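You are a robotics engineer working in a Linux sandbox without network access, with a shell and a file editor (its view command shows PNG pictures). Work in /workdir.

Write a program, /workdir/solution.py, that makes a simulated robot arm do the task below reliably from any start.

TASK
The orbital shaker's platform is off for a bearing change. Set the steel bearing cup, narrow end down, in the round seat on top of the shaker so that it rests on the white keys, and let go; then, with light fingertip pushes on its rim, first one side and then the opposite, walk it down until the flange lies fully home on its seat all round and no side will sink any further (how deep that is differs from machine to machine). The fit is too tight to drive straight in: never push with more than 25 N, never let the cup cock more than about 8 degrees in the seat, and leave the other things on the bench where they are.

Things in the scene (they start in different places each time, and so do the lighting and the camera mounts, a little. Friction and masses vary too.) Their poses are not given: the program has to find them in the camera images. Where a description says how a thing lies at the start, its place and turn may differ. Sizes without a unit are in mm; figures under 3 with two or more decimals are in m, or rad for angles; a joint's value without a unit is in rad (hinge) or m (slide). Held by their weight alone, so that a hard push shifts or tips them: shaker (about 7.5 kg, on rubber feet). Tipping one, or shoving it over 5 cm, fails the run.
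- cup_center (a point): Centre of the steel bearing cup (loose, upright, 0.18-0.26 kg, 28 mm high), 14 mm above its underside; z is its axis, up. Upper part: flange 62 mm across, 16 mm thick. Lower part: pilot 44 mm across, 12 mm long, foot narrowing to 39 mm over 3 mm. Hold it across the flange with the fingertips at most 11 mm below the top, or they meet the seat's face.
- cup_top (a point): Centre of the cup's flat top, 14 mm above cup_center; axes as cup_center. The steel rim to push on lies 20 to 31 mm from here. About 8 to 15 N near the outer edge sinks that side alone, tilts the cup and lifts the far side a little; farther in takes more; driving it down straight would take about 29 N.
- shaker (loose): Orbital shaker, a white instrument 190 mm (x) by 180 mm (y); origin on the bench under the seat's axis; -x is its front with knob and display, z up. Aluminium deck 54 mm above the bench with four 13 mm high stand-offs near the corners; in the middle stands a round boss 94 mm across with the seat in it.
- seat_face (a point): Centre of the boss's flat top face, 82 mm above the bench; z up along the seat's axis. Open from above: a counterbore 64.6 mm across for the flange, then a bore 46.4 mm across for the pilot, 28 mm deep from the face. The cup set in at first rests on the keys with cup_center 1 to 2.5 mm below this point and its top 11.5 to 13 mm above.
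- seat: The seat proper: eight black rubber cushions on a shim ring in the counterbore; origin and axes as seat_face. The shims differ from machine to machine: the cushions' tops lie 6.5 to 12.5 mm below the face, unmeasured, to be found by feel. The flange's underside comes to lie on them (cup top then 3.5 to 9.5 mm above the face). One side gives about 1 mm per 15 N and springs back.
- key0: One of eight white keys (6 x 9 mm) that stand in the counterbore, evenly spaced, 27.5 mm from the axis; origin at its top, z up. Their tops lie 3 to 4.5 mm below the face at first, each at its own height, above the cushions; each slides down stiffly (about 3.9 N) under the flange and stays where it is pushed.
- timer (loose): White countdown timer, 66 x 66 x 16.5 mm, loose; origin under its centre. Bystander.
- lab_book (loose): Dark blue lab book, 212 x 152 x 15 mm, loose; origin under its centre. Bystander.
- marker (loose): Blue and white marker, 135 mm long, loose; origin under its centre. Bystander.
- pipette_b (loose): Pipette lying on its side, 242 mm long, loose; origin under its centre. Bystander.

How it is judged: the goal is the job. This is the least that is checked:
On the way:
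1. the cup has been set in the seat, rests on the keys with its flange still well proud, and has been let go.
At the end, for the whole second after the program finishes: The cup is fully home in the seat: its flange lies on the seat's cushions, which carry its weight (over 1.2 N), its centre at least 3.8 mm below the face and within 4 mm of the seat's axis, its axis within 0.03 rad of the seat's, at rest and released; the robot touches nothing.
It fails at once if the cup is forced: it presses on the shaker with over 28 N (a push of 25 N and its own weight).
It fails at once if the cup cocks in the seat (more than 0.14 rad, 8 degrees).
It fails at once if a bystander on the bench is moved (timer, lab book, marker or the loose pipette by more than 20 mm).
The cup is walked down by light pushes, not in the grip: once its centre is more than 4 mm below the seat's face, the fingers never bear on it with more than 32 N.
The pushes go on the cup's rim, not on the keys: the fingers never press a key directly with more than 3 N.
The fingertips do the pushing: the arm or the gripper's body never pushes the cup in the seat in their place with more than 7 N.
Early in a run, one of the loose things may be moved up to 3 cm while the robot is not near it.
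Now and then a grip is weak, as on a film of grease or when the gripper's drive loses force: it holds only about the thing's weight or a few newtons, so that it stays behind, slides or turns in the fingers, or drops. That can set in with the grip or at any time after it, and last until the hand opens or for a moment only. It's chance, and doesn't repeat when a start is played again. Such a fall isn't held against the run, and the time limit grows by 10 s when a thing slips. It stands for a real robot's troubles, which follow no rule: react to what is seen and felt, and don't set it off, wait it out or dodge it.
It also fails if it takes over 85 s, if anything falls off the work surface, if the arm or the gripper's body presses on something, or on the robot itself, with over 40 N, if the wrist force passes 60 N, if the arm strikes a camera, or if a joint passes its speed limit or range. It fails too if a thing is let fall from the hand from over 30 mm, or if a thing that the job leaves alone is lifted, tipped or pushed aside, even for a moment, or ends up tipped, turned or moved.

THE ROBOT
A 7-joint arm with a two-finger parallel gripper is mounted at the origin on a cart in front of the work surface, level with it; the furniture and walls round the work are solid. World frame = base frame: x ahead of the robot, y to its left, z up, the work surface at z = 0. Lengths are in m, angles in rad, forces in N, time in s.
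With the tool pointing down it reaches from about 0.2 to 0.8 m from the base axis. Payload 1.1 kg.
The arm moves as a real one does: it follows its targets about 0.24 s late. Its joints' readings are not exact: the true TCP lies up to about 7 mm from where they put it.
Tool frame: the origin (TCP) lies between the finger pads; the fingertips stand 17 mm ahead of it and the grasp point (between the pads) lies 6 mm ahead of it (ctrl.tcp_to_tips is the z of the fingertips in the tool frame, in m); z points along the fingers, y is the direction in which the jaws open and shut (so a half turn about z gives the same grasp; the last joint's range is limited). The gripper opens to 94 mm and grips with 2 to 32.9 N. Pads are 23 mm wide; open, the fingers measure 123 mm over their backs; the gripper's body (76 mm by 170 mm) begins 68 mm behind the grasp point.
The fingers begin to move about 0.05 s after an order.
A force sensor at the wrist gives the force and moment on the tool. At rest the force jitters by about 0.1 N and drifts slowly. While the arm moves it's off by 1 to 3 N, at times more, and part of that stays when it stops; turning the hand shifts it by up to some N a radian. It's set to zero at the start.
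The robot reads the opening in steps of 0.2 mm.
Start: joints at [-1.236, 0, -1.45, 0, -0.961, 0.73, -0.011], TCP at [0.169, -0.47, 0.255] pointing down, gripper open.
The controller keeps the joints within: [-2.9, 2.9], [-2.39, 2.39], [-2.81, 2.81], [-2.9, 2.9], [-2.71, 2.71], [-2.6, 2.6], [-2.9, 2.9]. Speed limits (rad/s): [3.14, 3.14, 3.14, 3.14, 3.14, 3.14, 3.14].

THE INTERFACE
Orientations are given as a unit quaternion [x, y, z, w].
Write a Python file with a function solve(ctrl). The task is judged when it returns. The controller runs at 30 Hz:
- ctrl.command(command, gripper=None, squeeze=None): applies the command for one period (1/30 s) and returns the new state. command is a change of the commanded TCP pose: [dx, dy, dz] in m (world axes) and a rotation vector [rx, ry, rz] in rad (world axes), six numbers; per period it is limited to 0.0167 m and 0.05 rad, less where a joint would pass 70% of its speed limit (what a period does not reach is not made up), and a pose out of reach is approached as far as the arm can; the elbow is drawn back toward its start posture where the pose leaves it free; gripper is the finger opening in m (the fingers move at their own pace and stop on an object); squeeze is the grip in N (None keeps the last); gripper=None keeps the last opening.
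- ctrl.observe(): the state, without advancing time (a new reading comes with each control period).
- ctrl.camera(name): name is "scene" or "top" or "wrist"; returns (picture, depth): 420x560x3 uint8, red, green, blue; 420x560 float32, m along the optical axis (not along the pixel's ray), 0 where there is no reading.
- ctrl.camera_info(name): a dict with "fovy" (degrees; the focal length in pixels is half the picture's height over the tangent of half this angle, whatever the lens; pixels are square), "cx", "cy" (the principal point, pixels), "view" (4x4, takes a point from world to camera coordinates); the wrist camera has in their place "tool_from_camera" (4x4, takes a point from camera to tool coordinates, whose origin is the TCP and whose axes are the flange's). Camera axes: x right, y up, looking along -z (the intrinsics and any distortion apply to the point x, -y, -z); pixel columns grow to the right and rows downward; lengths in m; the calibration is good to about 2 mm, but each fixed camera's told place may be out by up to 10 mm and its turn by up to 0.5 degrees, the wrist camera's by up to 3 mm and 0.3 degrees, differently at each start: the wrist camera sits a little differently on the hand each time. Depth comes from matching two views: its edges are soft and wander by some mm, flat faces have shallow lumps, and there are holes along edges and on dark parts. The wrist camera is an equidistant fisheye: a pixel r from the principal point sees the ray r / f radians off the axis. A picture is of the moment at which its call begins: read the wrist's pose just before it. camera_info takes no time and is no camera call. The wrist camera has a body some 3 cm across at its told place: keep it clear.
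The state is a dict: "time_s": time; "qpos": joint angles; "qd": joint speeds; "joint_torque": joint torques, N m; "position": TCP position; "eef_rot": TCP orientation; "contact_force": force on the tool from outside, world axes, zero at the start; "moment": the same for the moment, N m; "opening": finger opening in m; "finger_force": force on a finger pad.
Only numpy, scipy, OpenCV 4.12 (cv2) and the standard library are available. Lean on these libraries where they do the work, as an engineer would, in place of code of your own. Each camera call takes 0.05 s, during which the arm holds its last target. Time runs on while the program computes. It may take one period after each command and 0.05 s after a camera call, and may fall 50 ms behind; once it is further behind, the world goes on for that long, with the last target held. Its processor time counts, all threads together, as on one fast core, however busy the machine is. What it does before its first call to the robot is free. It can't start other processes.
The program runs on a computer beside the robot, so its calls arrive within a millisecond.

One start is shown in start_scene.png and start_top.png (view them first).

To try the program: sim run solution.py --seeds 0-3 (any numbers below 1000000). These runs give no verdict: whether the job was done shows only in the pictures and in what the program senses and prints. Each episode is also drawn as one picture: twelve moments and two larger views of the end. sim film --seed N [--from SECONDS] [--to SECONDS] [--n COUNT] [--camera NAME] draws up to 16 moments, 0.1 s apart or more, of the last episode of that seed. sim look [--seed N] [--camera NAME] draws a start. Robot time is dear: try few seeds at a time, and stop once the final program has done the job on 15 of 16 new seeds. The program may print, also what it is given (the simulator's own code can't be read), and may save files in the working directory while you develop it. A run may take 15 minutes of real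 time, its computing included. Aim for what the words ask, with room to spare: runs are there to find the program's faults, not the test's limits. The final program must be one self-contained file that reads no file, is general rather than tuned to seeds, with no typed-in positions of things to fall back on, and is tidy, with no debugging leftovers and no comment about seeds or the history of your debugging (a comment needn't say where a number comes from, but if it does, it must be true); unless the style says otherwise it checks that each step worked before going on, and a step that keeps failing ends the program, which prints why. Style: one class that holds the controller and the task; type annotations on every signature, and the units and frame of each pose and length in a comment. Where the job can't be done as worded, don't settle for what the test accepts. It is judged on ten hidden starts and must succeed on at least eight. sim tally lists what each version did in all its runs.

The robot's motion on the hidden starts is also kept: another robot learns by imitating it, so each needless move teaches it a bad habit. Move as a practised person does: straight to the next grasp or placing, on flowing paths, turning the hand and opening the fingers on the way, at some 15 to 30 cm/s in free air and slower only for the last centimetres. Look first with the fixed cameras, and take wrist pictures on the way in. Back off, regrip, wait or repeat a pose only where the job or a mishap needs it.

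```bash
cd /workdir; ls -la; sim --help; nproc; python3 -V
```

View /workdir/start_scene.png

View /workdir/start_top.png

```text
total 652
drwxr-xr-x  3 agent agent   4096 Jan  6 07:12 .
drwxr-xr-x 23 root  root    4096 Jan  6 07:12 ..
drwxr-xr-x  2 agent agent   4096 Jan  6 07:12 pics
-rw-r--r--  1 agent agent 402110 Jan  1  1970 start_scene.png
-rw-r--r--  1 agent agent 246610 Jan  1  1970 start_top.png
usage: sim [-h] {run,look,film,tally} ...

positional arguments:
  {run,look,film,tally}

options:
  -h, --help            show this help message and exit
4
Python 3.13.15
```

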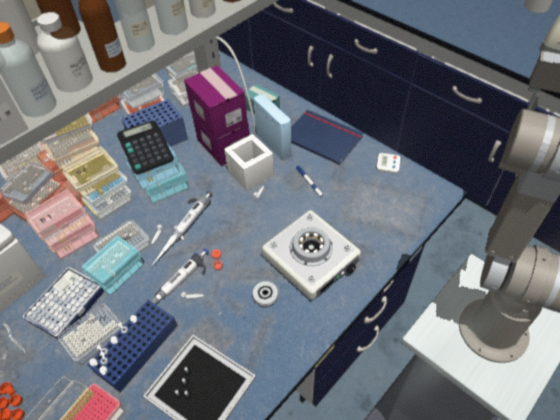

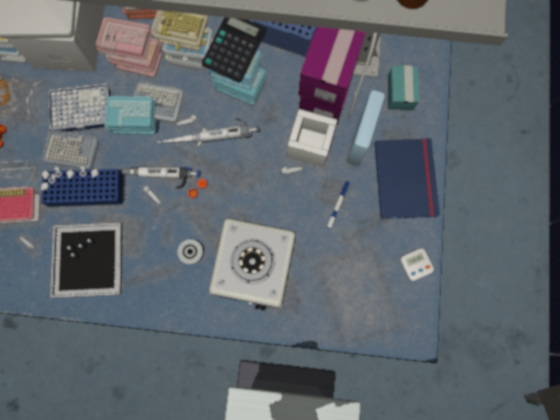

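```bash
cd /workdir; for c in run look film tally; do sim $c --help; done; ls pics; python3 -c "import numpy,scipy,cv2;print(numpy.__version__,scipy.__version__,cv2.__version__)"; python3 -c "import matplotlib; print('mpl')"
```

```text
usage: sim run [-h] [--seeds SEEDS] [--film] program

positional arguments:
  program

options:
  -h, --help     show this help message and exit
  --seeds SEEDS
  --film
usage: sim look [-h] [--seed SEED] [--camera CAMERA]

options:
  -h, --help       show this help message and exit
  --seed SEED
  --camera CAMERA
usage: sim film [-h] [--seed SEED] [--from START] [--to STOP] [--n N]
                [--camera CAMERA]

options:
  -h, --help       show this help message and exit
  --seed SEED
  --from START
  --to STOP
  --n N
  --camera CAMERA
usage: sim tally [-h] [program]

positional arguments:
  program

options:
  -h, --help  show this help message and exit
2.3.5 1.16.1 4.12.0
Traceback (most recent call last):
  File "<string>", line 1, in <module>
    import matplotlib; print('mpl')
    ^^^^^^^^^^^^^^^^^
ModuleNotFoundError: No module named 'matplotlib'
```

```bash
cd /workdir; mkdir -p data; cat > probe.py <<'E'
import numpy as np, pickle, time, os
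def solve(ctrl):
    d={'state':ctrl.observe()}
    for n in ('scene','top','wrist'):
        d[n]=(ctrl.camera(n),ctrl.camera_info(n))
    print(d['state'], ctrl.tcp_to_tips, [d[n][1] for n in ('scene','top','wrist')])
    print([a for a in dir(ctrl) if not a.startswith('_')])
    k=len([f for f in os.listdir('/workdir/data') if f.startswith('p')])
    pickle.dump(d,open(f'/workdir/data/p{time.time():.3f}.pkl','wb'))
E
time sim run probe.py --seeds 0-5; ls data pics
```

```text
seed 0: ran (1.45 s)
  peaks (forces smoothed over 0.04 s; joint_speed as a share of its limit): {'wrist_N': 0.02, 'joint_speed': 0.0}
  printed:
    {'time_s': 0.0, 'qpos': array([-1.23550243e+00,  9.80192483e-04, -1.45152848e+00,  9.35027199e-05,
           -9.61322535e-01,  7.29603726e-01, -1.04949600e-02]), 'qd': array([-1.58014611e-03, -6.84691195e-04, -1.37683483e-03, -4.65694110e-04,
            6.66165907e-04,  2.20316501e-03,  6.57625432e-06]), 'joint_torque': array([ -0.04828735, -15.76958979,  15.84132339,  -0.44839606,
             1.3770454 ,  -0.02179399,   0.04647359]), 'position': array([ 0.16937547, -0.46998817,  0.25467099]), 'eef_rot': array([ 5.74913050e-01,  8.18213990e-01,  5.75159849e-04, -7.21003930e-04]), 'contact_force': array([0., 0., 0.]), 'moment': array([-0.00147392, -0.00095338, -0.002217  ]), 'finger_force': 0.0, 'opening': 0.094024} 0.017 [{'fovy': 45.01790176290204, 'cx': 287.51597101619575, 'cy': 208.22378881992228, 'view': array([[-0.76800815, -0.64021041, -0.01714952,  0.45842997],
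           [ 0.49442085, -0.60971149,  0.61951588, -0.27323709],
           [-0.40707678,  0.46731417,  0.78479676, -1.18383052],
           [ 0.        ,  0.        ,  0.        ,  1.        ]])}, {'fovy': 42.87365911181849, 'cx': 275.25043417554696, 'cy': 208.18685943619298, 'view': array([[-7.05822197e-03, -9.99974807e-01,  7.52472626e-04,
             9.87519565e-02],
           [ 9.77105483e-01, -6.73678474e-03,  2.12648751e-01,
            -5.82906822e-01],
           [-2.12638324e-01,  2.23616721e-03,  9.77128417e-01,
            -1.26860837e+00],
           [ 0.00000000e+00,  0.00000000e+00,  0.00000000e+00,
             1.00000000e+00]])}, {'fovy': 65.70646984690485, 'cx': 279.9192740368281, 'cy': 210.15495329644273, 'tool_from_camera': array([[ 8.45519638e-05, -9.63269766e-01, -2.68535567e-01,
            -7.39504185e-02],
           [-9.99999981e-01, -3.44433009e-05, -1.91310866e-04,
            -1.52531815e-02],
           [ 1.75034722e-04,  2.68535578e-01, -9.63269751e-01,
            -1.35424342e-01],
           [ 0.00000000e+00,  0.00000000e+00,  0.00000000e+00,
             1.00000000e+00]])}]
    ['Unreachable', 'camera', 'camera_info', 'command', 'observe', 'tcp_to_tips']
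seed 1: ran (1.45 s)
  peaks (forces smoothed over 0.04 s; joint_speed as a share of its limit): {'wrist_N': 0.02, 'joint_speed': 0.0}
  printed:
    {'time_s': 0.0, 'qpos': array([-1.23549920e+00,  9.83151274e-04, -1.45153298e+00,  9.02890707e-05,
           -9.61321623e-01,  7.29612265e-01, -1.05013415e-02]), 'qd': array([-0.00135312, -0.00010813,  0.00158514,  0.00087737,  0.00086105,
            0.00102473,  0.00045136]), 'joint_torque': array([-4.15127834e-02, -1.57191806e+01,  1.58655569e+01, -3.88389552e-01,
            1.42194927e+00, -2.43332885e-03,  4.56843200e-02]), 'position': array([ 0.16937468, -0.46998471,  0.25466737]), 'eef_rot': array([ 5.74909271e-01,  8.18216637e-01,  5.78267279e-04, -7.28060985e-04]), 'contact_force': array([0., 0., 0.]), 'moment': array([ 0.00218776, -0.0050055 ,  0.00148093]), 'finger_force': 0.0, 'opening': 0.094024} 0.017 [{'fovy': 45.01790176290204, 'cx': 287.51597101619575, 'cy': 208.22378881992228, 'view': array([[-0.73185553, -0.68143347, -0.00599234,  0.50035273],
           [ 0.52975357, -0.57443953,  0.62400351, -0.29990266],
           [-0.42865911,  0.45350596,  0.78139856, -1.17085274],
           [ 0.        ,  0.        ,  0.        ,  1.        ]])}, {'fovy': 42.87365911181849, 'cx': 275.25043417554696, 'cy': 208.18685943619298, 'view': array([[-1.88318792e-02, -9.99822532e-01,  5.14424482e-04,
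             9.33272205e-02],
           [ 9.81790913e-01, -1.83949692e-02,  1.89072017e-01,
            -5.44673951e-01],
           [-1.89029000e-01,  4.06563868e-03,  9.81963089e-01,
            -1.27589222e+00],
           [ 0.00000000e+00,  0.00000000e+00,  0.00000000e+00,
             1.00000000e+00]])}, {'fovy': 65.70646984690485, 'cx': 279.9192740368281, 'cy': 210.15495329644273, 'tool_from_camera': array([[ 8.45519638e-05, -9.63269766e-01, -2.68535567e-01,
            -7.39504733e-02],
           [-9.99999981e-01, -3.44433009e-05, -1.91310866e-04,
            -1.52526125e-02],
           [ 1.75034722e-04,  2.68535578e-01, -9.63269751e-01,
            -1.35424181e-01],
           [ 0.00000000e+00,  0.00000000e+00,  0.00000000e+00,
             1.00000000e+00]])}]
    ['Unreachable', 'camera', 'camera_info', 'command', 'observe', 'tcp_to_tips']
seed 2: ran (1.45 s)
  peaks (forces smoothed over 0.04 s; joint_speed as a share of its limit): {'wrist_N': 0.02, 'joint_speed': 0.0}
  printed:
    {'time_s': 0.0, 'qpos': array([-1.23549486e+00,  9.83261781e-04, -1.45153091e+00,  9.32016506e-05,
           -9.61325136e-01,  7.29614855e-01, -1.04991898e-02]), 'qd': array([ 9.40134191e-04,  5.11296969e-04,  8.39300019e-04, -1.59751358e-03,
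            6.69394284e-04,  2.32575726e-04, -2.85432477e-05]), 'joint_torque': array([-4.91967495e-02, -1.57654505e+01,  1.57902164e+01, -4.48945908e-01,
            1.39085554e+00, -1.83727917e-02, -8.05192381e-03]), 'position': array([ 0.16937732, -0.46998232,  0.25466805]), 'eef_rot': array([ 5.74908231e-01,  8.18217366e-01,  5.80646043e-04, -7.28899001e-04]), 'contact_force': array([0., 0., 0.]), 'moment': array([ 0.00055098,  0.0028745 , -0.00156556]), 'finger_force': 0.0, 'opening': 0.094024} 0.017 [{'fovy': 45.01790176290204, 'cx': 287.51597101619575, 'cy': 208.22378881992228, 'view': array([[-0.7395383 , -0.6731109 , -0.00219588,  0.46169435],
           [ 0.52691013, -0.58093328,  0.62038877, -0.29198485],
           [-0.4188661 ,  0.45764423,  0.78429137, -1.18408964],
           [ 0.        ,  0.        ,  0.        ,  1.        ]])}, {'fovy': 42.87365911181849, 'cx': 275.25043417554696, 'cy': 208.18685943619298, 'view': array([[-0.02517525, -0.99964209, -0.0090499 ,  0.09876237],
           [ 0.97748666, -0.02651233,  0.20932492, -0.567381  ],
           [-0.20948993, -0.00357635,  0.97780426, -1.29830775],
           [ 0.        ,  0.        ,  0.        ,  1.        ]])}, {'fovy': 65.70646984690485, 'cx': 279.9192740368281, 'cy': 210.15495329644273, 'tool_from_camera': array([[ 8.45519638e-05, -9.63269766e-01, -2.68535567e-01,
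            -7.39508129e-02],
           [-9.99999981e-01, -3.44433009e-05, -1.91310866e-04,
            -1.52473282e-02],
           [ 1.75034722e-04,  2.68535578e-01, -9.63269751e-01,
            -1.35421786e-01],
           [ 0.00000000e+00,  0.00000000e+00,  0.00000000e+00,
             1.00000000e+00]])}]
    ['Unreachable', 'camera', 'camera_info', 'command', 'observe', 'tcp_to_tips']
seed 3: ran (1.45 s)
  peaks (forces smoothed over 0.04 s; joint_speed as a share of its limit): {'wrist_N': 0.02, 'joint_speed': 0.0}
  printed:
    {'time_s': 0.0, 'qpos': array([-1.23549799e+00,  9.82680867e-04, -1.45153413e+00,  9.28347509e-05,
           -9.61317278e-01,  7.29610564e-01, -1.04981718e-02]), 'qd': array([ 1.29751916e-04,  8.17700825e-04, -3.97458840e-04, -1.23604329e-03,
           -8.27600794e-05, -1.09832504e-03, -2.31000863e-04]), 'joint_torque': array([ 1.98172480e-03, -1.57439241e+01,  1.58165345e+01, -4.94982246e-01,
            1.38954499e+00,  1.08859711e-02,  5.62049350e-02]), 'position': array([ 0.16937674, -0.46998581,  0.25466736]), 'eef_rot': array([ 5.74909949e-01,  8.18216164e-01,  5.77725852e-04, -7.25144824e-04]), 'contact_force': array([0., 0., 0.]), 'moment': array([-0.00145605, -0.00202417, -0.00309531]), 'finger_force': 0.0, 'opening': 0.094024} 0.017 [{'fovy': 45.01790176290204, 'cx': 287.51597101619575, 'cy': 208.22378881992228, 'view': array([[-0.72276444, -0.69093307,  0.01493479,  0.47131868],
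           [ 0.54721618, -0.5589603 ,  0.62299104, -0.31161518],
           [-0.42209716,  0.45844833,  0.78208639, -1.18693841],
           [ 0.        ,  0.        ,  0.        ,  1.        ]])}, {'fovy': 42.87365911181849, 'cx': 275.25043417554696, 'cy': 208.18685943619298, 'view': array([[-1.21088270e-02, -9.99922005e-01, -3.05939646e-03,
             8.67211951e-02],
           [ 9.80583776e-01, -1.24734268e-02,  1.95703532e-01,
            -5.63791596e-01],
           [-1.95726430e-01, -6.30254317e-04,  9.80658334e-01,
            -1.29772351e+00],
           [ 0.00000000e+00,  0.00000000e+00,  0.00000000e+00,
             1.00000000e+00]])}, {'fovy': 65.70646984690485, 'cx': 279.9192740368281, 'cy': 210.15495329644273, 'tool_from_camera': array([[ 8.45519638e-05, -9.63269766e-01, -2.68535567e-01,
            -7.39507365e-02],
           [-9.99999981e-01, -3.44433009e-05, -1.91310866e-04,
            -1.52511993e-02],
           [ 1.75034722e-04,  2.68535578e-01, -9.63269751e-01,
            -1.35424530e-01],
           [ 0.00000000e+00,  0.00000000e+00,  0.00000000e+00,
             1.00000000e+00]])}]
    ['Unreachable', 'camera', 'camera_info', 'command', 'observe', 'tcp_to_tips']
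seed 4: ran (1.45 s)
  peaks (forces smoothed over 0.04 s; joint_speed as a share of its limit): {'wrist_N': 0.02, 'joint_speed': 0.0}
  printed:
    {'time_s': 0.0, 'qpos': array([-1.23549844e+00,  9.83287198e-04, -1.45153182e+00,  9.54235060e-05,
           -9.61320950e-01,  7.29610344e-01, -1.05051779e-02]), 'qd': array([-4.76518829e-04, -7.31141520e-04, -8.03820097e-04, -9.95484375e-05,
            5.12670033e-04, -4.64692942e-04, -2.35026155e-04]), 'joint_torque': array([ -0.03110653, -15.80624693,  15.79811332,  -0.43970145,
             1.36661322,   0.04798989,  -0.02026355]), 'position': array([ 0.16937727, -0.46998504,  0.2546679 ]), 'eef_rot': array([ 5.74907142e-01,  8.18218136e-01,  5.79281395e-04, -7.25101417e-04]), 'contact_force': array([0., 0., 0.]), 'moment': array([ 0.00574929, -0.00412938,  0.00617408]), 'finger_force': 0.0, 'opening': 0.094024} 0.017 [{'fovy': 45.01790176290204, 'cx': 287.51597101619575, 'cy': 208.22378881992228, 'view': array([[-0.74149435, -0.67092196,  0.00706095,  0.47719924],
           [ 0.52945967, -0.57862303,  0.62037718, -0.30173597],
           [-0.41213904,  0.46374466,  0.78427183, -1.20679394],
           [ 0.        ,  0.        ,  0.        ,  1.        ]])}, {'fovy': 42.87365911181849, 'cx': 275.25043417554696, 'cy': 208.18685943619298, 'view': array([[-0.07397456, -0.99723709, -0.00677928,  0.11709312],
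           [ 0.97396414, -0.0737056 ,  0.21438597, -0.5737924 ],
           [-0.21429331,  0.00925633,  0.9767255 , -1.25609119],
           [ 0.        ,  0.        ,  0.        ,  1.        ]])}, {'fovy': 65.70646984690485, 'cx': 279.9192740368281, 'cy': 210.15495329644273, 'tool_from_camera': array([[ 8.45519638e-05, -9.63269766e-01, -2.68535567e-01,
            -7.39502751e-02],
           [-9.99999981e-01, -3.44433009e-05, -1.91310866e-04,
            -1.52542582e-02],
           [ 1.75034722e-04,  2.68535578e-01, -9.63269751e-01,
            -1.35424418e-01],
           [ 0.00000000e+00,  0.00000000e+00,  0.00000000e+00,
             1.00000000e+00]])}]
    ['Unreachable', 'camera', 'camera_info', 'command', 'observe', 'tcp_to_tips']
seed 5: ran (1.45 s)
  peaks (forces smoothed over 0.04 s; joint_speed as a share of its limit): {'wrist_N': 0.02, 'joint_speed': 0.0}
  printed:
    {'time_s': 0.0, 'qpos': array([-1.23549774e+00,  9.79863850e-04, -1.45153266e+00,  8.79112990e-05,
           -9.61320337e-01,  7.29606287e-01, -1.05061557e-02]), 'qd': array([-0.00078913, -0.0014179 ,  0.00038102, -0.0004899 ,  0.00060156,
           -0.00211176, -0.00113514]), 'joint_torque': array([-1.00809841e-02, -1.58184905e+01,  1.58443142e+01, -5.18185302e-01,
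            1.35751676e+00, -3.08918339e-02,  6.70448235e-02]), 'position': array([ 0.16937526, -0.46998689,  0.25466928]), 'eef_rot': array([ 5.74906824e-01,  8.18218363e-01,  5.74136476e-04, -7.24331831e-04]), 'contact_force': array([0., 0., 0.]), 'moment': array([-0.00048588,  0.00130055,  0.00208479]), 'finger_force': 0.0, 'opening': 0.094024} 0.017 [{'fovy': 45.01790176290204, 'cx': 287.51597101619575, 'cy': 208.22378881992228, 'view': array([[-0.73493828, -0.67811297, -0.00533996,  0.49791523],
           [ 0.5167285 , -0.56509466,  0.64316381, -0.317097  ],
           [-0.4391553 ,  0.4699264 ,  0.76571   , -1.17433702],
           [ 0.        ,  0.        ,  0.        ,  1.        ]])}, {'fovy': 42.87365911181849, 'cx': 275.25043417554696, 'cy': 208.18685943619298, 'view': array([[-0.03883123, -0.99923903, -0.00367288,  0.10121522],
           [ 0.97465121, -0.0386857 ,  0.22035977, -0.56826619],
           [-0.22033417,  0.00497706,  0.97541175, -1.28791953],
           [ 0.        ,  0.        ,  0.        ,  1.        ]])}, {'fovy': 65.70646984690485, 'cx': 279.9192740368281, 'cy': 210.15495329644273, 'tool_from_camera': array([[ 8.45519638e-05, -9.63269766e-01, -2.68535567e-01,
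            -7.39508360e-02],
           [-9.99999981e-01, -3.44433009e-05, -1.91310866e-04,
            -1.52475017e-02],
           [ 1.75034722e-04,  2.68535578e-01, -9.63269751e-01,
            -1.35422060e-01],
           [ 0.00000000e+00,  0.00000000e+00,  0.00000000e+00,
             1.00000000e+00]])}]
    ['Unreachable', 'camera', 'camera_info', 'command', 'observe', 'tcp_to_tips']
6 run
data:
p1799219560.014.pkl
p1799219560.036.pkl
p1799219560.049.pkl
p1799219560.063.pkl
p1799219565.400.pkl
p1799219565.410.pkl

pics:

real	0m14.434s
user	0m0.026s
sys	0m0.004s
```

```bash
cd /workdir; cat > viz.py <<'E'
import pickle,glob,numpy as np,cv2
def cloud(dep,info):
    f=210/np.tan(np.radians(info['fovy'])/2)
    v,u=np.mgrid[:420,:560]
    P=np.stack([(u-info['cx'])/f*dep,-(v-info['cy'])/f*dep,-dep],-1)
    T=np.linalg.inv(info['view'])
    return P@T[:3,:3].T+T[:3,3]
if __name__=='__main__':
  rows=[]
  for f in sorted(glob.glob('data/p*.pkl')):
    d=pickle.load(open(f,'rb'))
    (im,dep),info=d['top']
    P=cloud(dep,info)
    h=cv2.applyColorMap(np.clip((P[...,2]+.01)/.11*255,0,255).astype(np.uint8),cv2.COLORMAP_TURBO);h[dep==0]=0
    (im2,dep),info=d['scene']
    P=cloud(dep,info)
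    h2=cv2.applyColorMap(np.clip((P[...,2]+.01)/.11*255,0,255).astype(np.uint8),cv2.COLORMAP_TURBO);h2[dep==0]=0
    rows.append(np.hstack([im[...,::-1],h,im2[...,::-1],h2]))
  cv2.imwrite('a.png',np.vstack(rows[:3]));cv2.imwrite('b.png',np.vstack(rows[3:]))
  cv2.imwrite('c.png',d['wrist'][0][0][...,::-1])
E
python3 viz.py; ls run
```

View /workdir/a.png

View /workdir/b.png

View /workdir/c.png

```text
ls: cannot access 'run': No such file or directory
```

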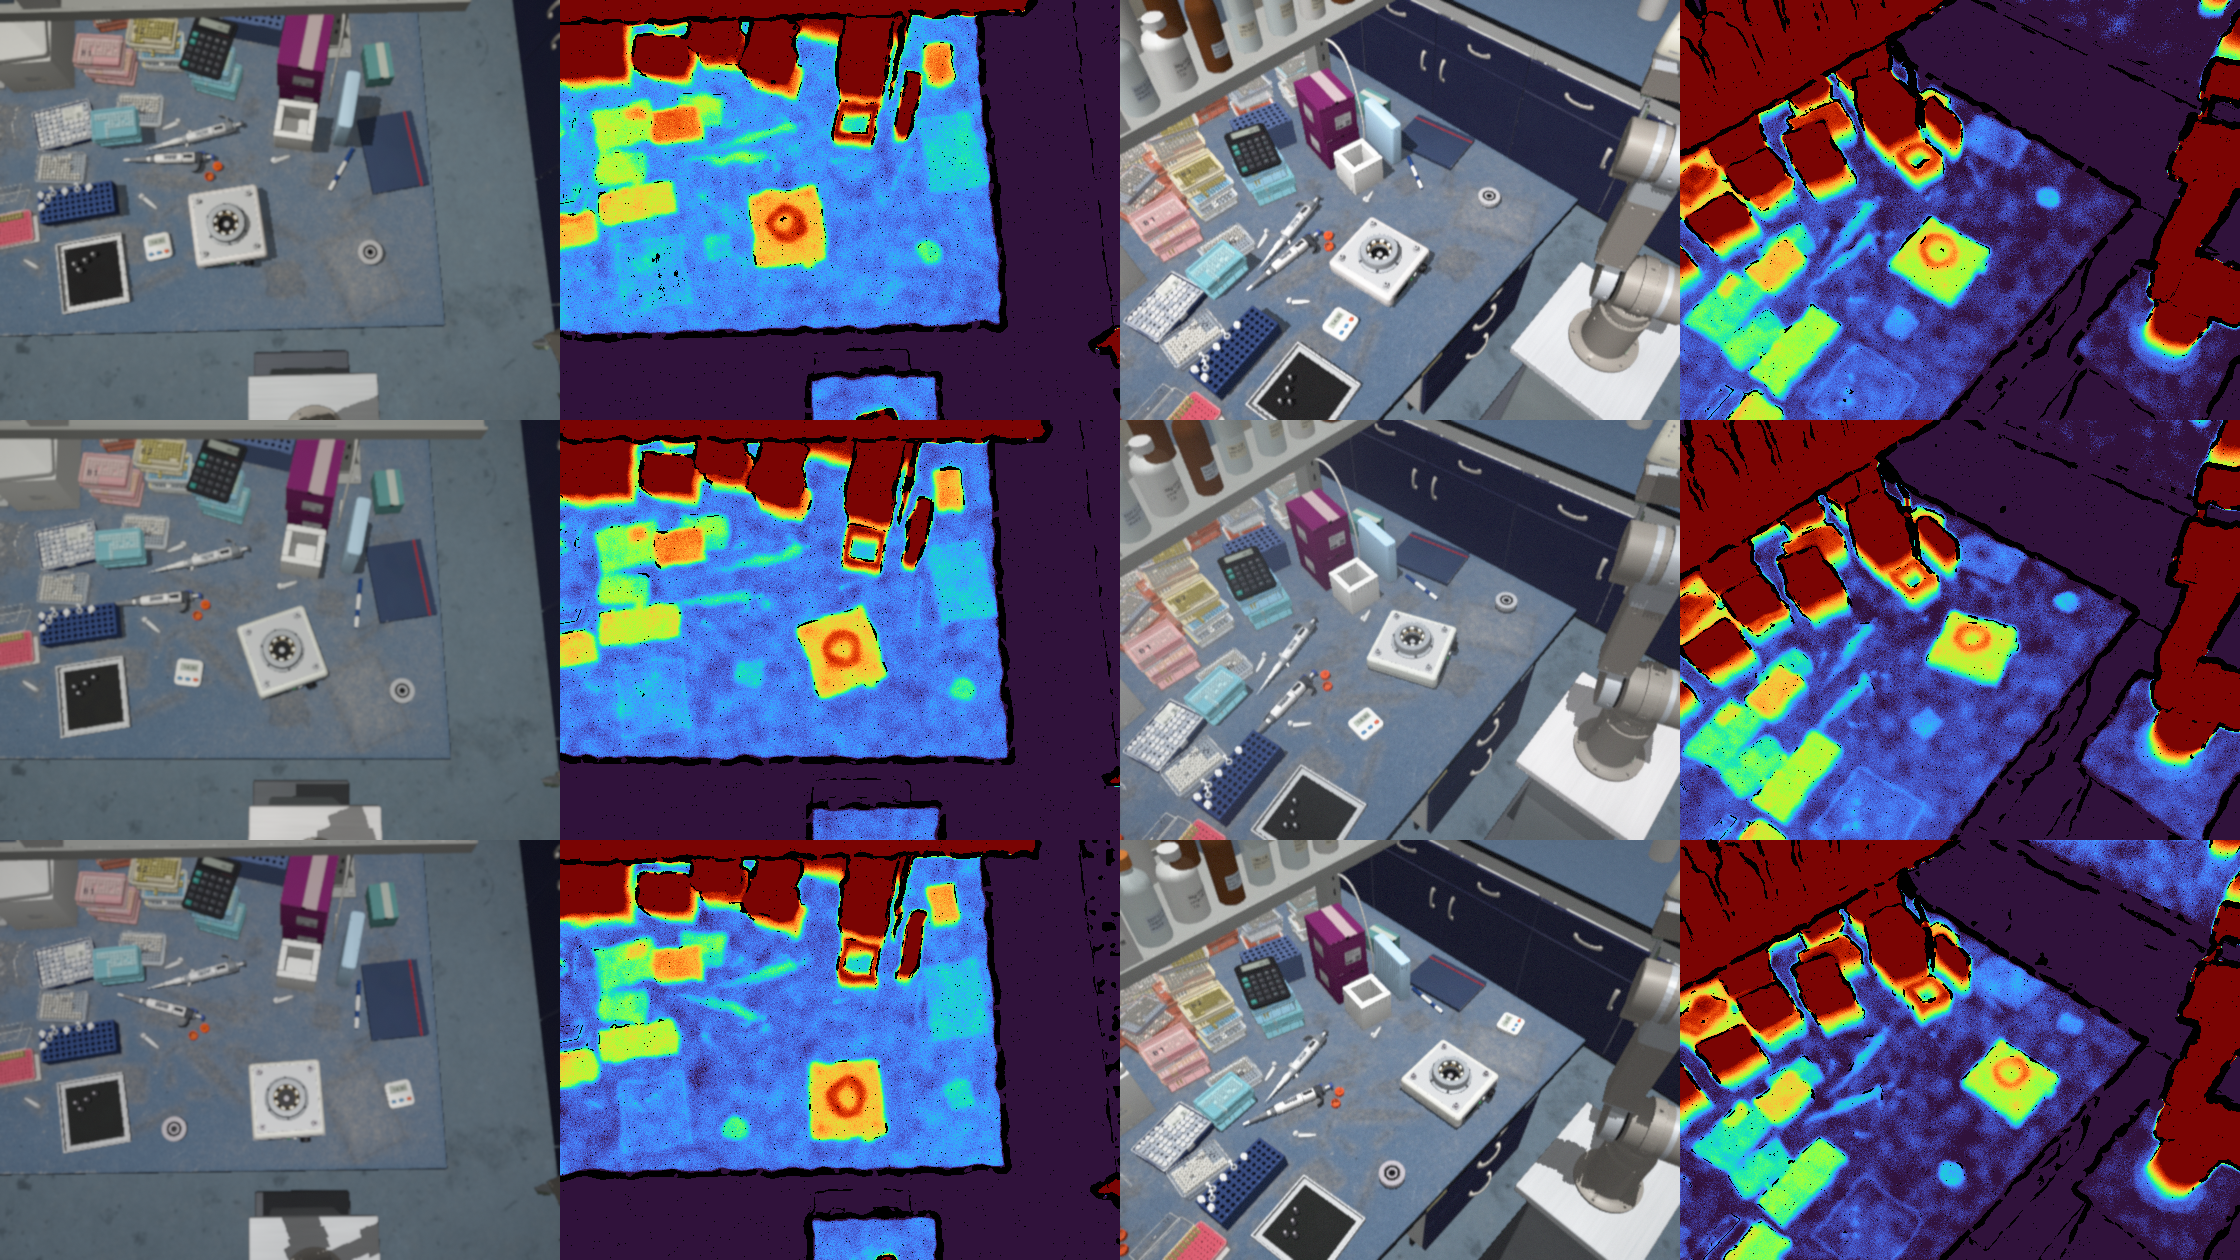

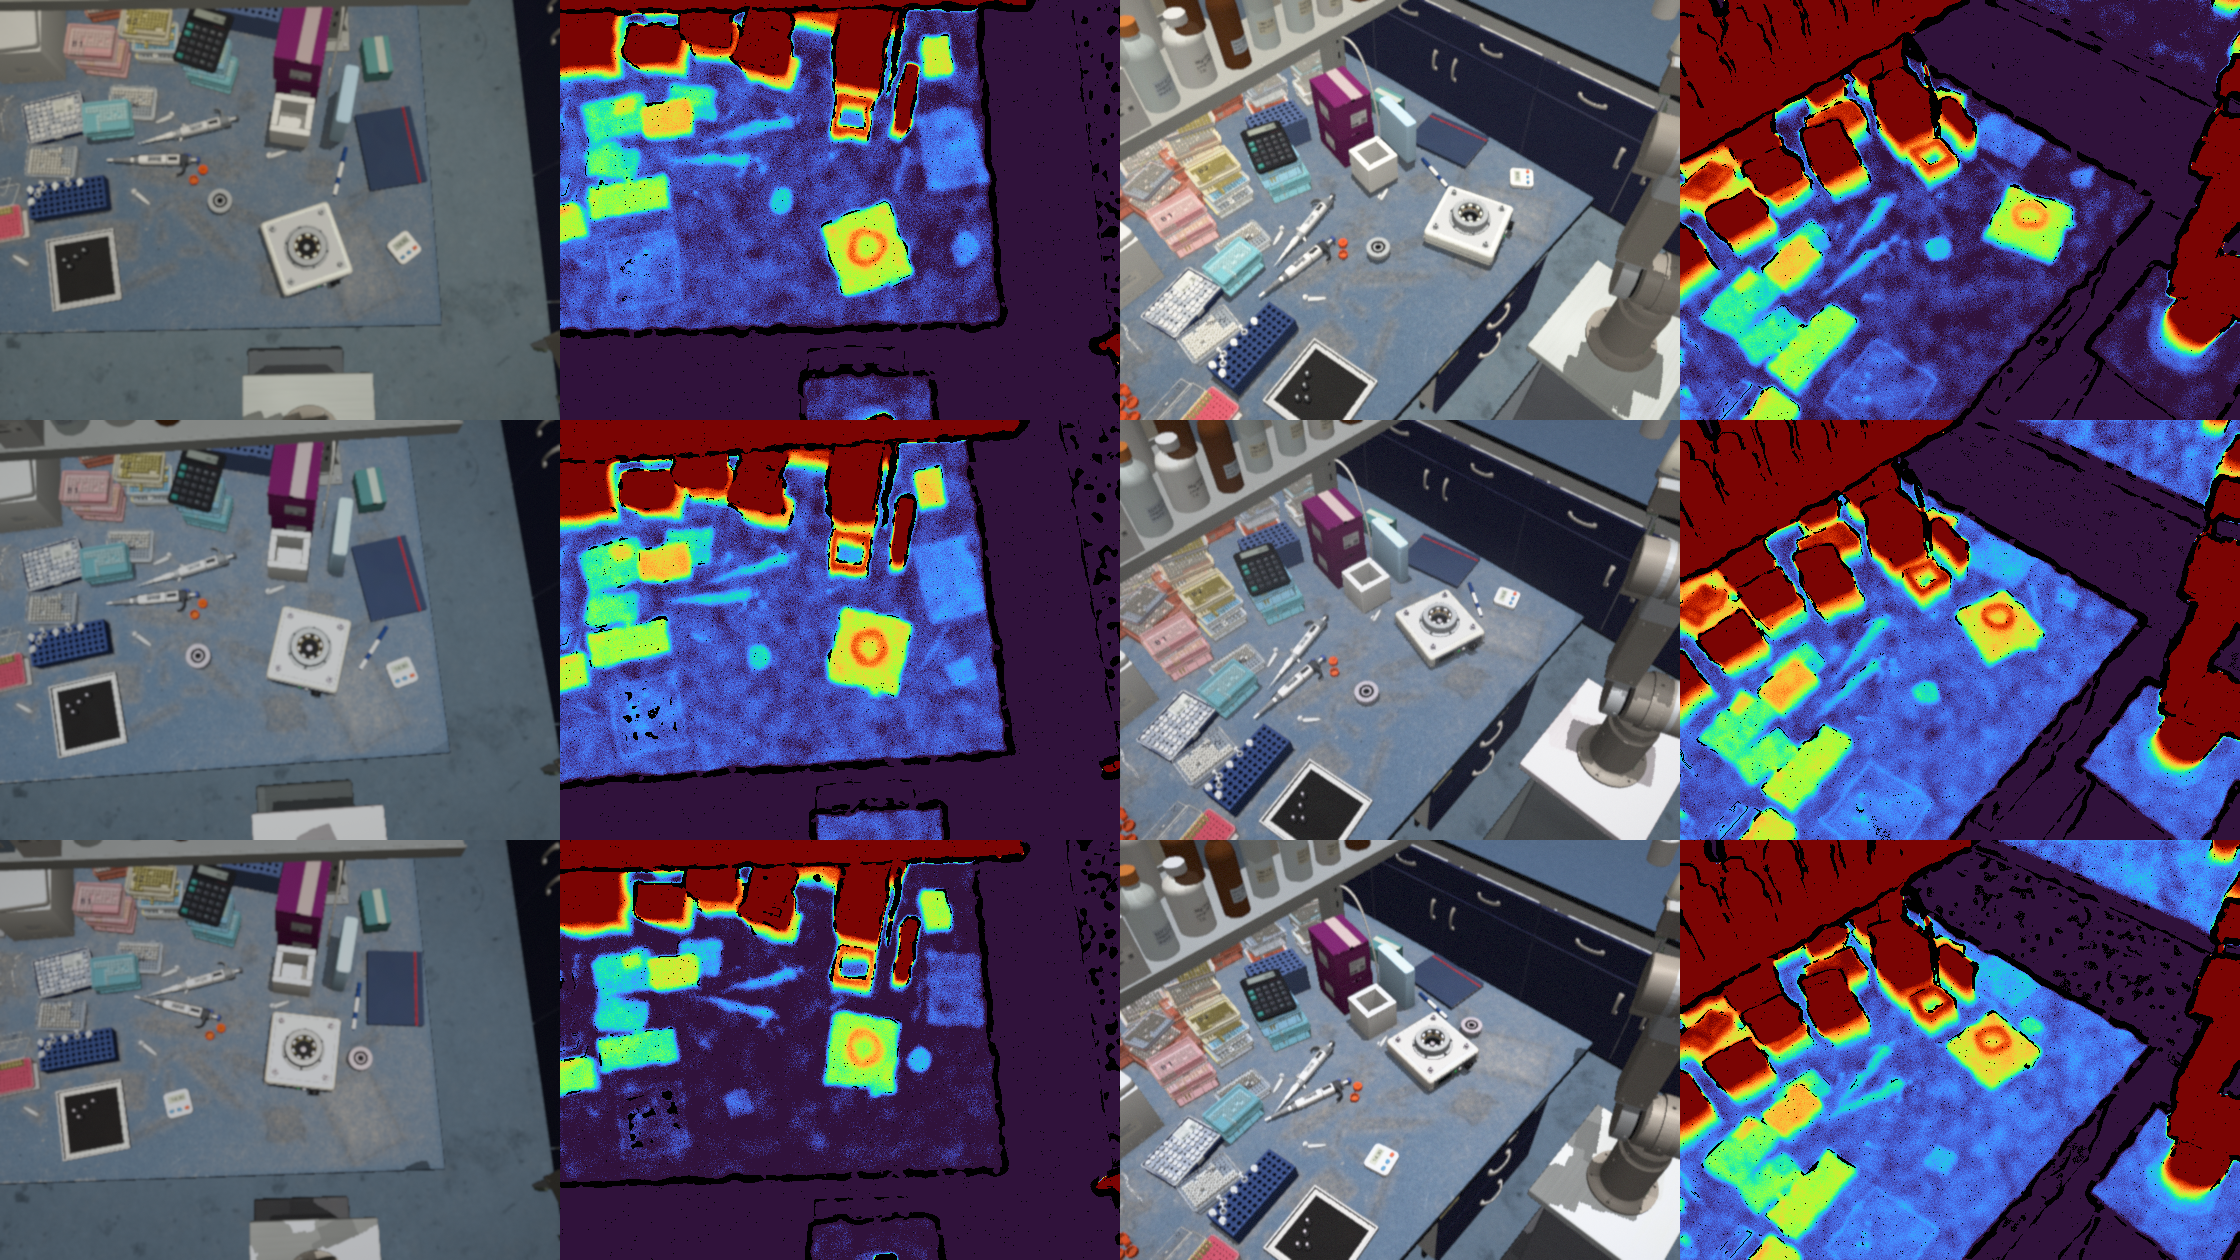

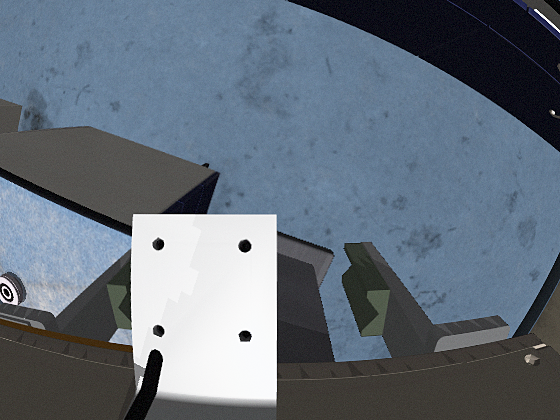

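```bash
cd /workdir; cat > v2.py <<'E'
import pickle,glob,numpy as np,cv2
rows=[]
for f in sorted(glob.glob('data/p*.pkl'))[:3]:
    d=pickle.load(open(f,'rb'))
    (im,dep),info=d['wrist']
    h=cv2.applyColorMap(np.clip(dep/.3*255,0,255).astype(np.uint8),cv2.COLORMAP_TURBO);h[dep==0]=0
    rows.append(np.vstack([im[...,::-1],h]))
    print(dep[280,200],dep[250,360],dep[400,400])
cv2.imwrite('c.png',np.hstack(rows))
E
python3 v2.py; sim look --seed 5; ls pics . ; find / -name "*.png" -newer probe.py 2>/dev/null | head
```

View /workdir/c.png

```text
0.057235163 0.0 0.05630917
0.054566484 0.0 0.05555585
0.054176006 0.16442217 0.054340266
picture: /workdir/pics/look_1.png
.:
a.png
b.png
c.png
data
pics
probe.py
start_scene.png
start_top.png
v2.py
viz.py

pics:
look_1.png
/var/tmp/.viewer.kept/0003_e8b18ef6f6d0_b.png.png
/var/tmp/.viewer.kept/0004_55bfb0edad76_c.png.png
/var/tmp/.viewer.kept/0002_17a1f672f7b2_a.png.png
/workdir/a.png
/workdir/c.png
/workdir/pics/look_1.png
/workdir/b.png
```

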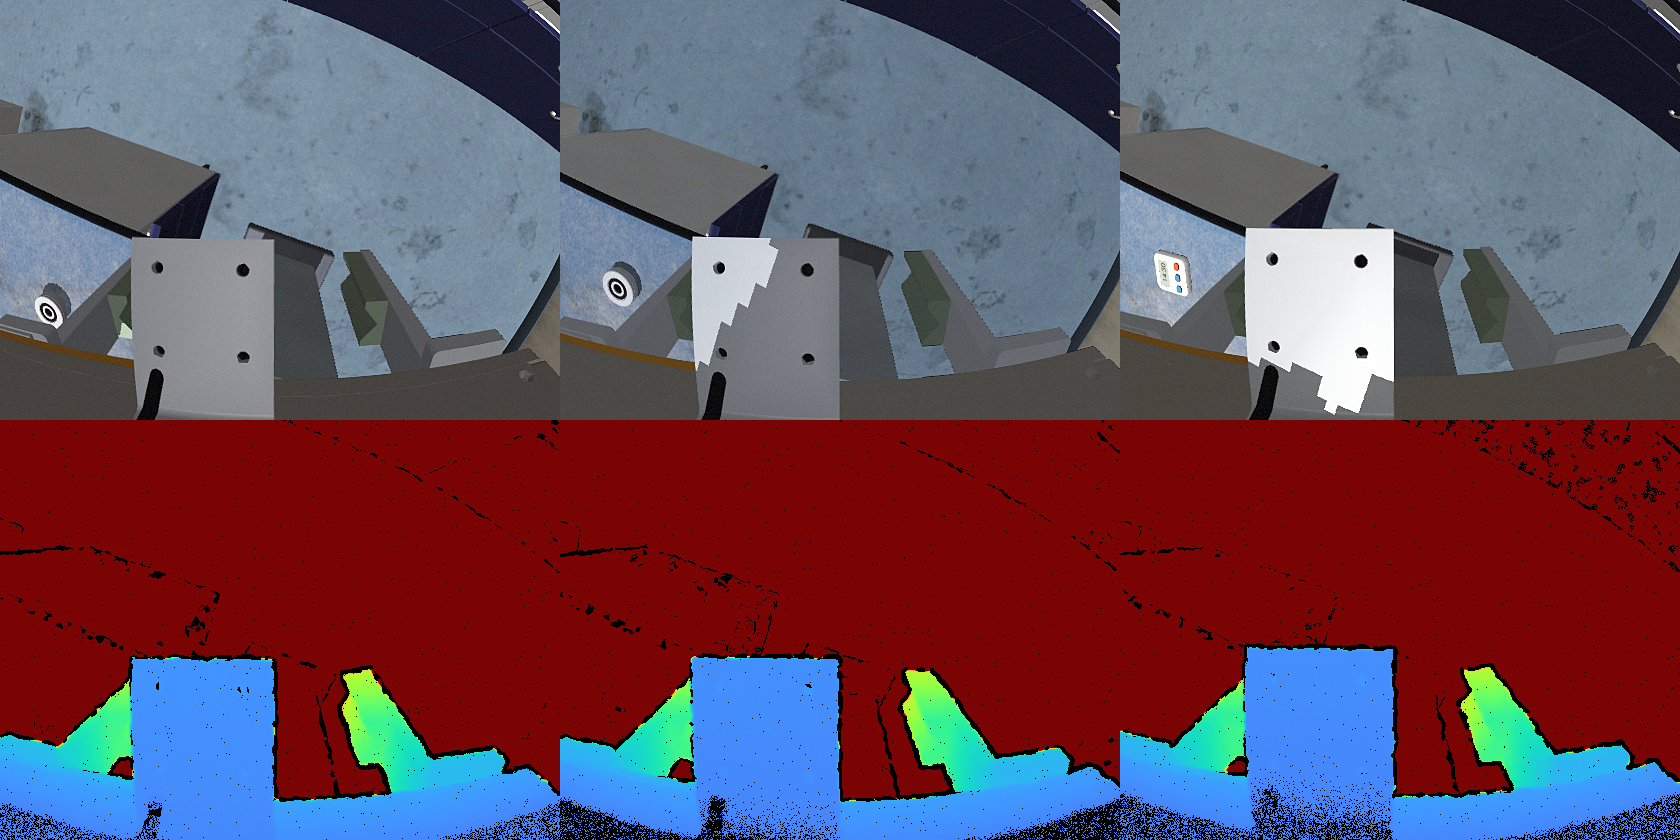

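```bash
cd /workdir; cat > v3.py <<'E'
import pickle,glob,numpy as np,cv2
from viz import cloud
def ortho(img,info,z,res=.002):
    xs=np.arange(.15,.85,res);ys=np.arange(-.55,.55,res)
    X,Y=np.meshgrid(xs,ys,indexing='ij')
    P=np.stack([X,Y,X*0+z],-1)@info['view'][:3,:3].T+info['view'][:3,3]
    f=210/np.tan(np.radians(info['fovy'])/2)
    return cv2.remap(img,(info['cx']+f*P[...,0]/-P[...,2]).astype('f'),(info['cy']-f*P[...,1]/-P[...,2]).astype('f'),cv2.INTER_LINEAR),xs,ys
def coarse(im,dep,info):
    H=cloud(dep,info)[...,2].astype('f'); H[dep==0]=0
    H=cv2.medianBlur(H,5); H-=np.median(H[abs(H)<.025])
    out=[]
    for z,R,prof in((.028,.045,lambda r:np.where(r<.031,.028,0)),(.075,.08,lambda r:np.where(r<.023,.054,np.where(r<.047,.08,.054)))):
        o,xs,ys=ortho(np.clip(H,-.02,.2),info,z)
        n=int(R/.002);r=np.hypot(*np.mgrid[-n:n+1,-n:n+1])*.002
        t=cv2.GaussianBlur(prof(r).astype('f'),(0,0),3)
        s=cv2.matchTemplate(o,t,cv2.TM_SQDIFF)/t.size
        i,j=np.unravel_index(s.argmin(),s.shape);b=s[i,j]
        cv2.circle(s,(int(j),int(i)),25,1,-1)
        out.append((xs[i+n],ys[j+n],b**.5*1e3,s.min()**.5*1e3))
    return out
if __name__=='__main__':
  for f in sorted(glob.glob('data/p*.pkl')):
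    d=pickle.load(open(f,'rb'))
    for c in('top','scene'):
        (im,dep),info=d[c]; print(c,np.round(coarse(im,dep,info),3).tolist())
E
python3 v3.py
```

```text
top [[0.458, -0.15, 3.692, 7.843], [0.53, 0.208, 5.088, 23.865]]
scene [[0.438, -0.128, 4.949, 6.578], [0.508, 0.236, 8.953, 23.651]]
top [[0.434, -0.222, 2.238, 6.946], [0.526, 0.078, 9.687, 26.591]]
scene [[0.412, -0.212, 6.317, 6.794], [0.498, 0.098, 12.603, 26.322]]
top [[0.37, 0.334, 2.516, 6.741], [0.438, 0.056, 4.2, 25.303]]
scene [[0.37, 0.352, 5.629, 6.932], [0.434, 0.08, 8.054, 24.827]]
top [[0.574, 0.222, 4.366, 8.335], [0.444, 0.012, 10.994, 28.348]]
scene [[0.584, 0.222, 3.458, 8.795], [0.444, 0.026, 12.068, 27.735]]
top [[0.532, 0.27, 3.691, 8.17], [0.52, -0.004, 10.261, 27.643]]
scene [[0.536, 0.278, 3.199, 7.018], [0.526, 0.008, 11.404, 22.698]]
top [[0.542, -0.136, 3.288, 8.263], [0.562, 0.01, 7.179, 26.526]]
scene [[0.556, -0.14, 6.228, 7.287], [0.57, 0.024, 8.22, 18.115]]
```

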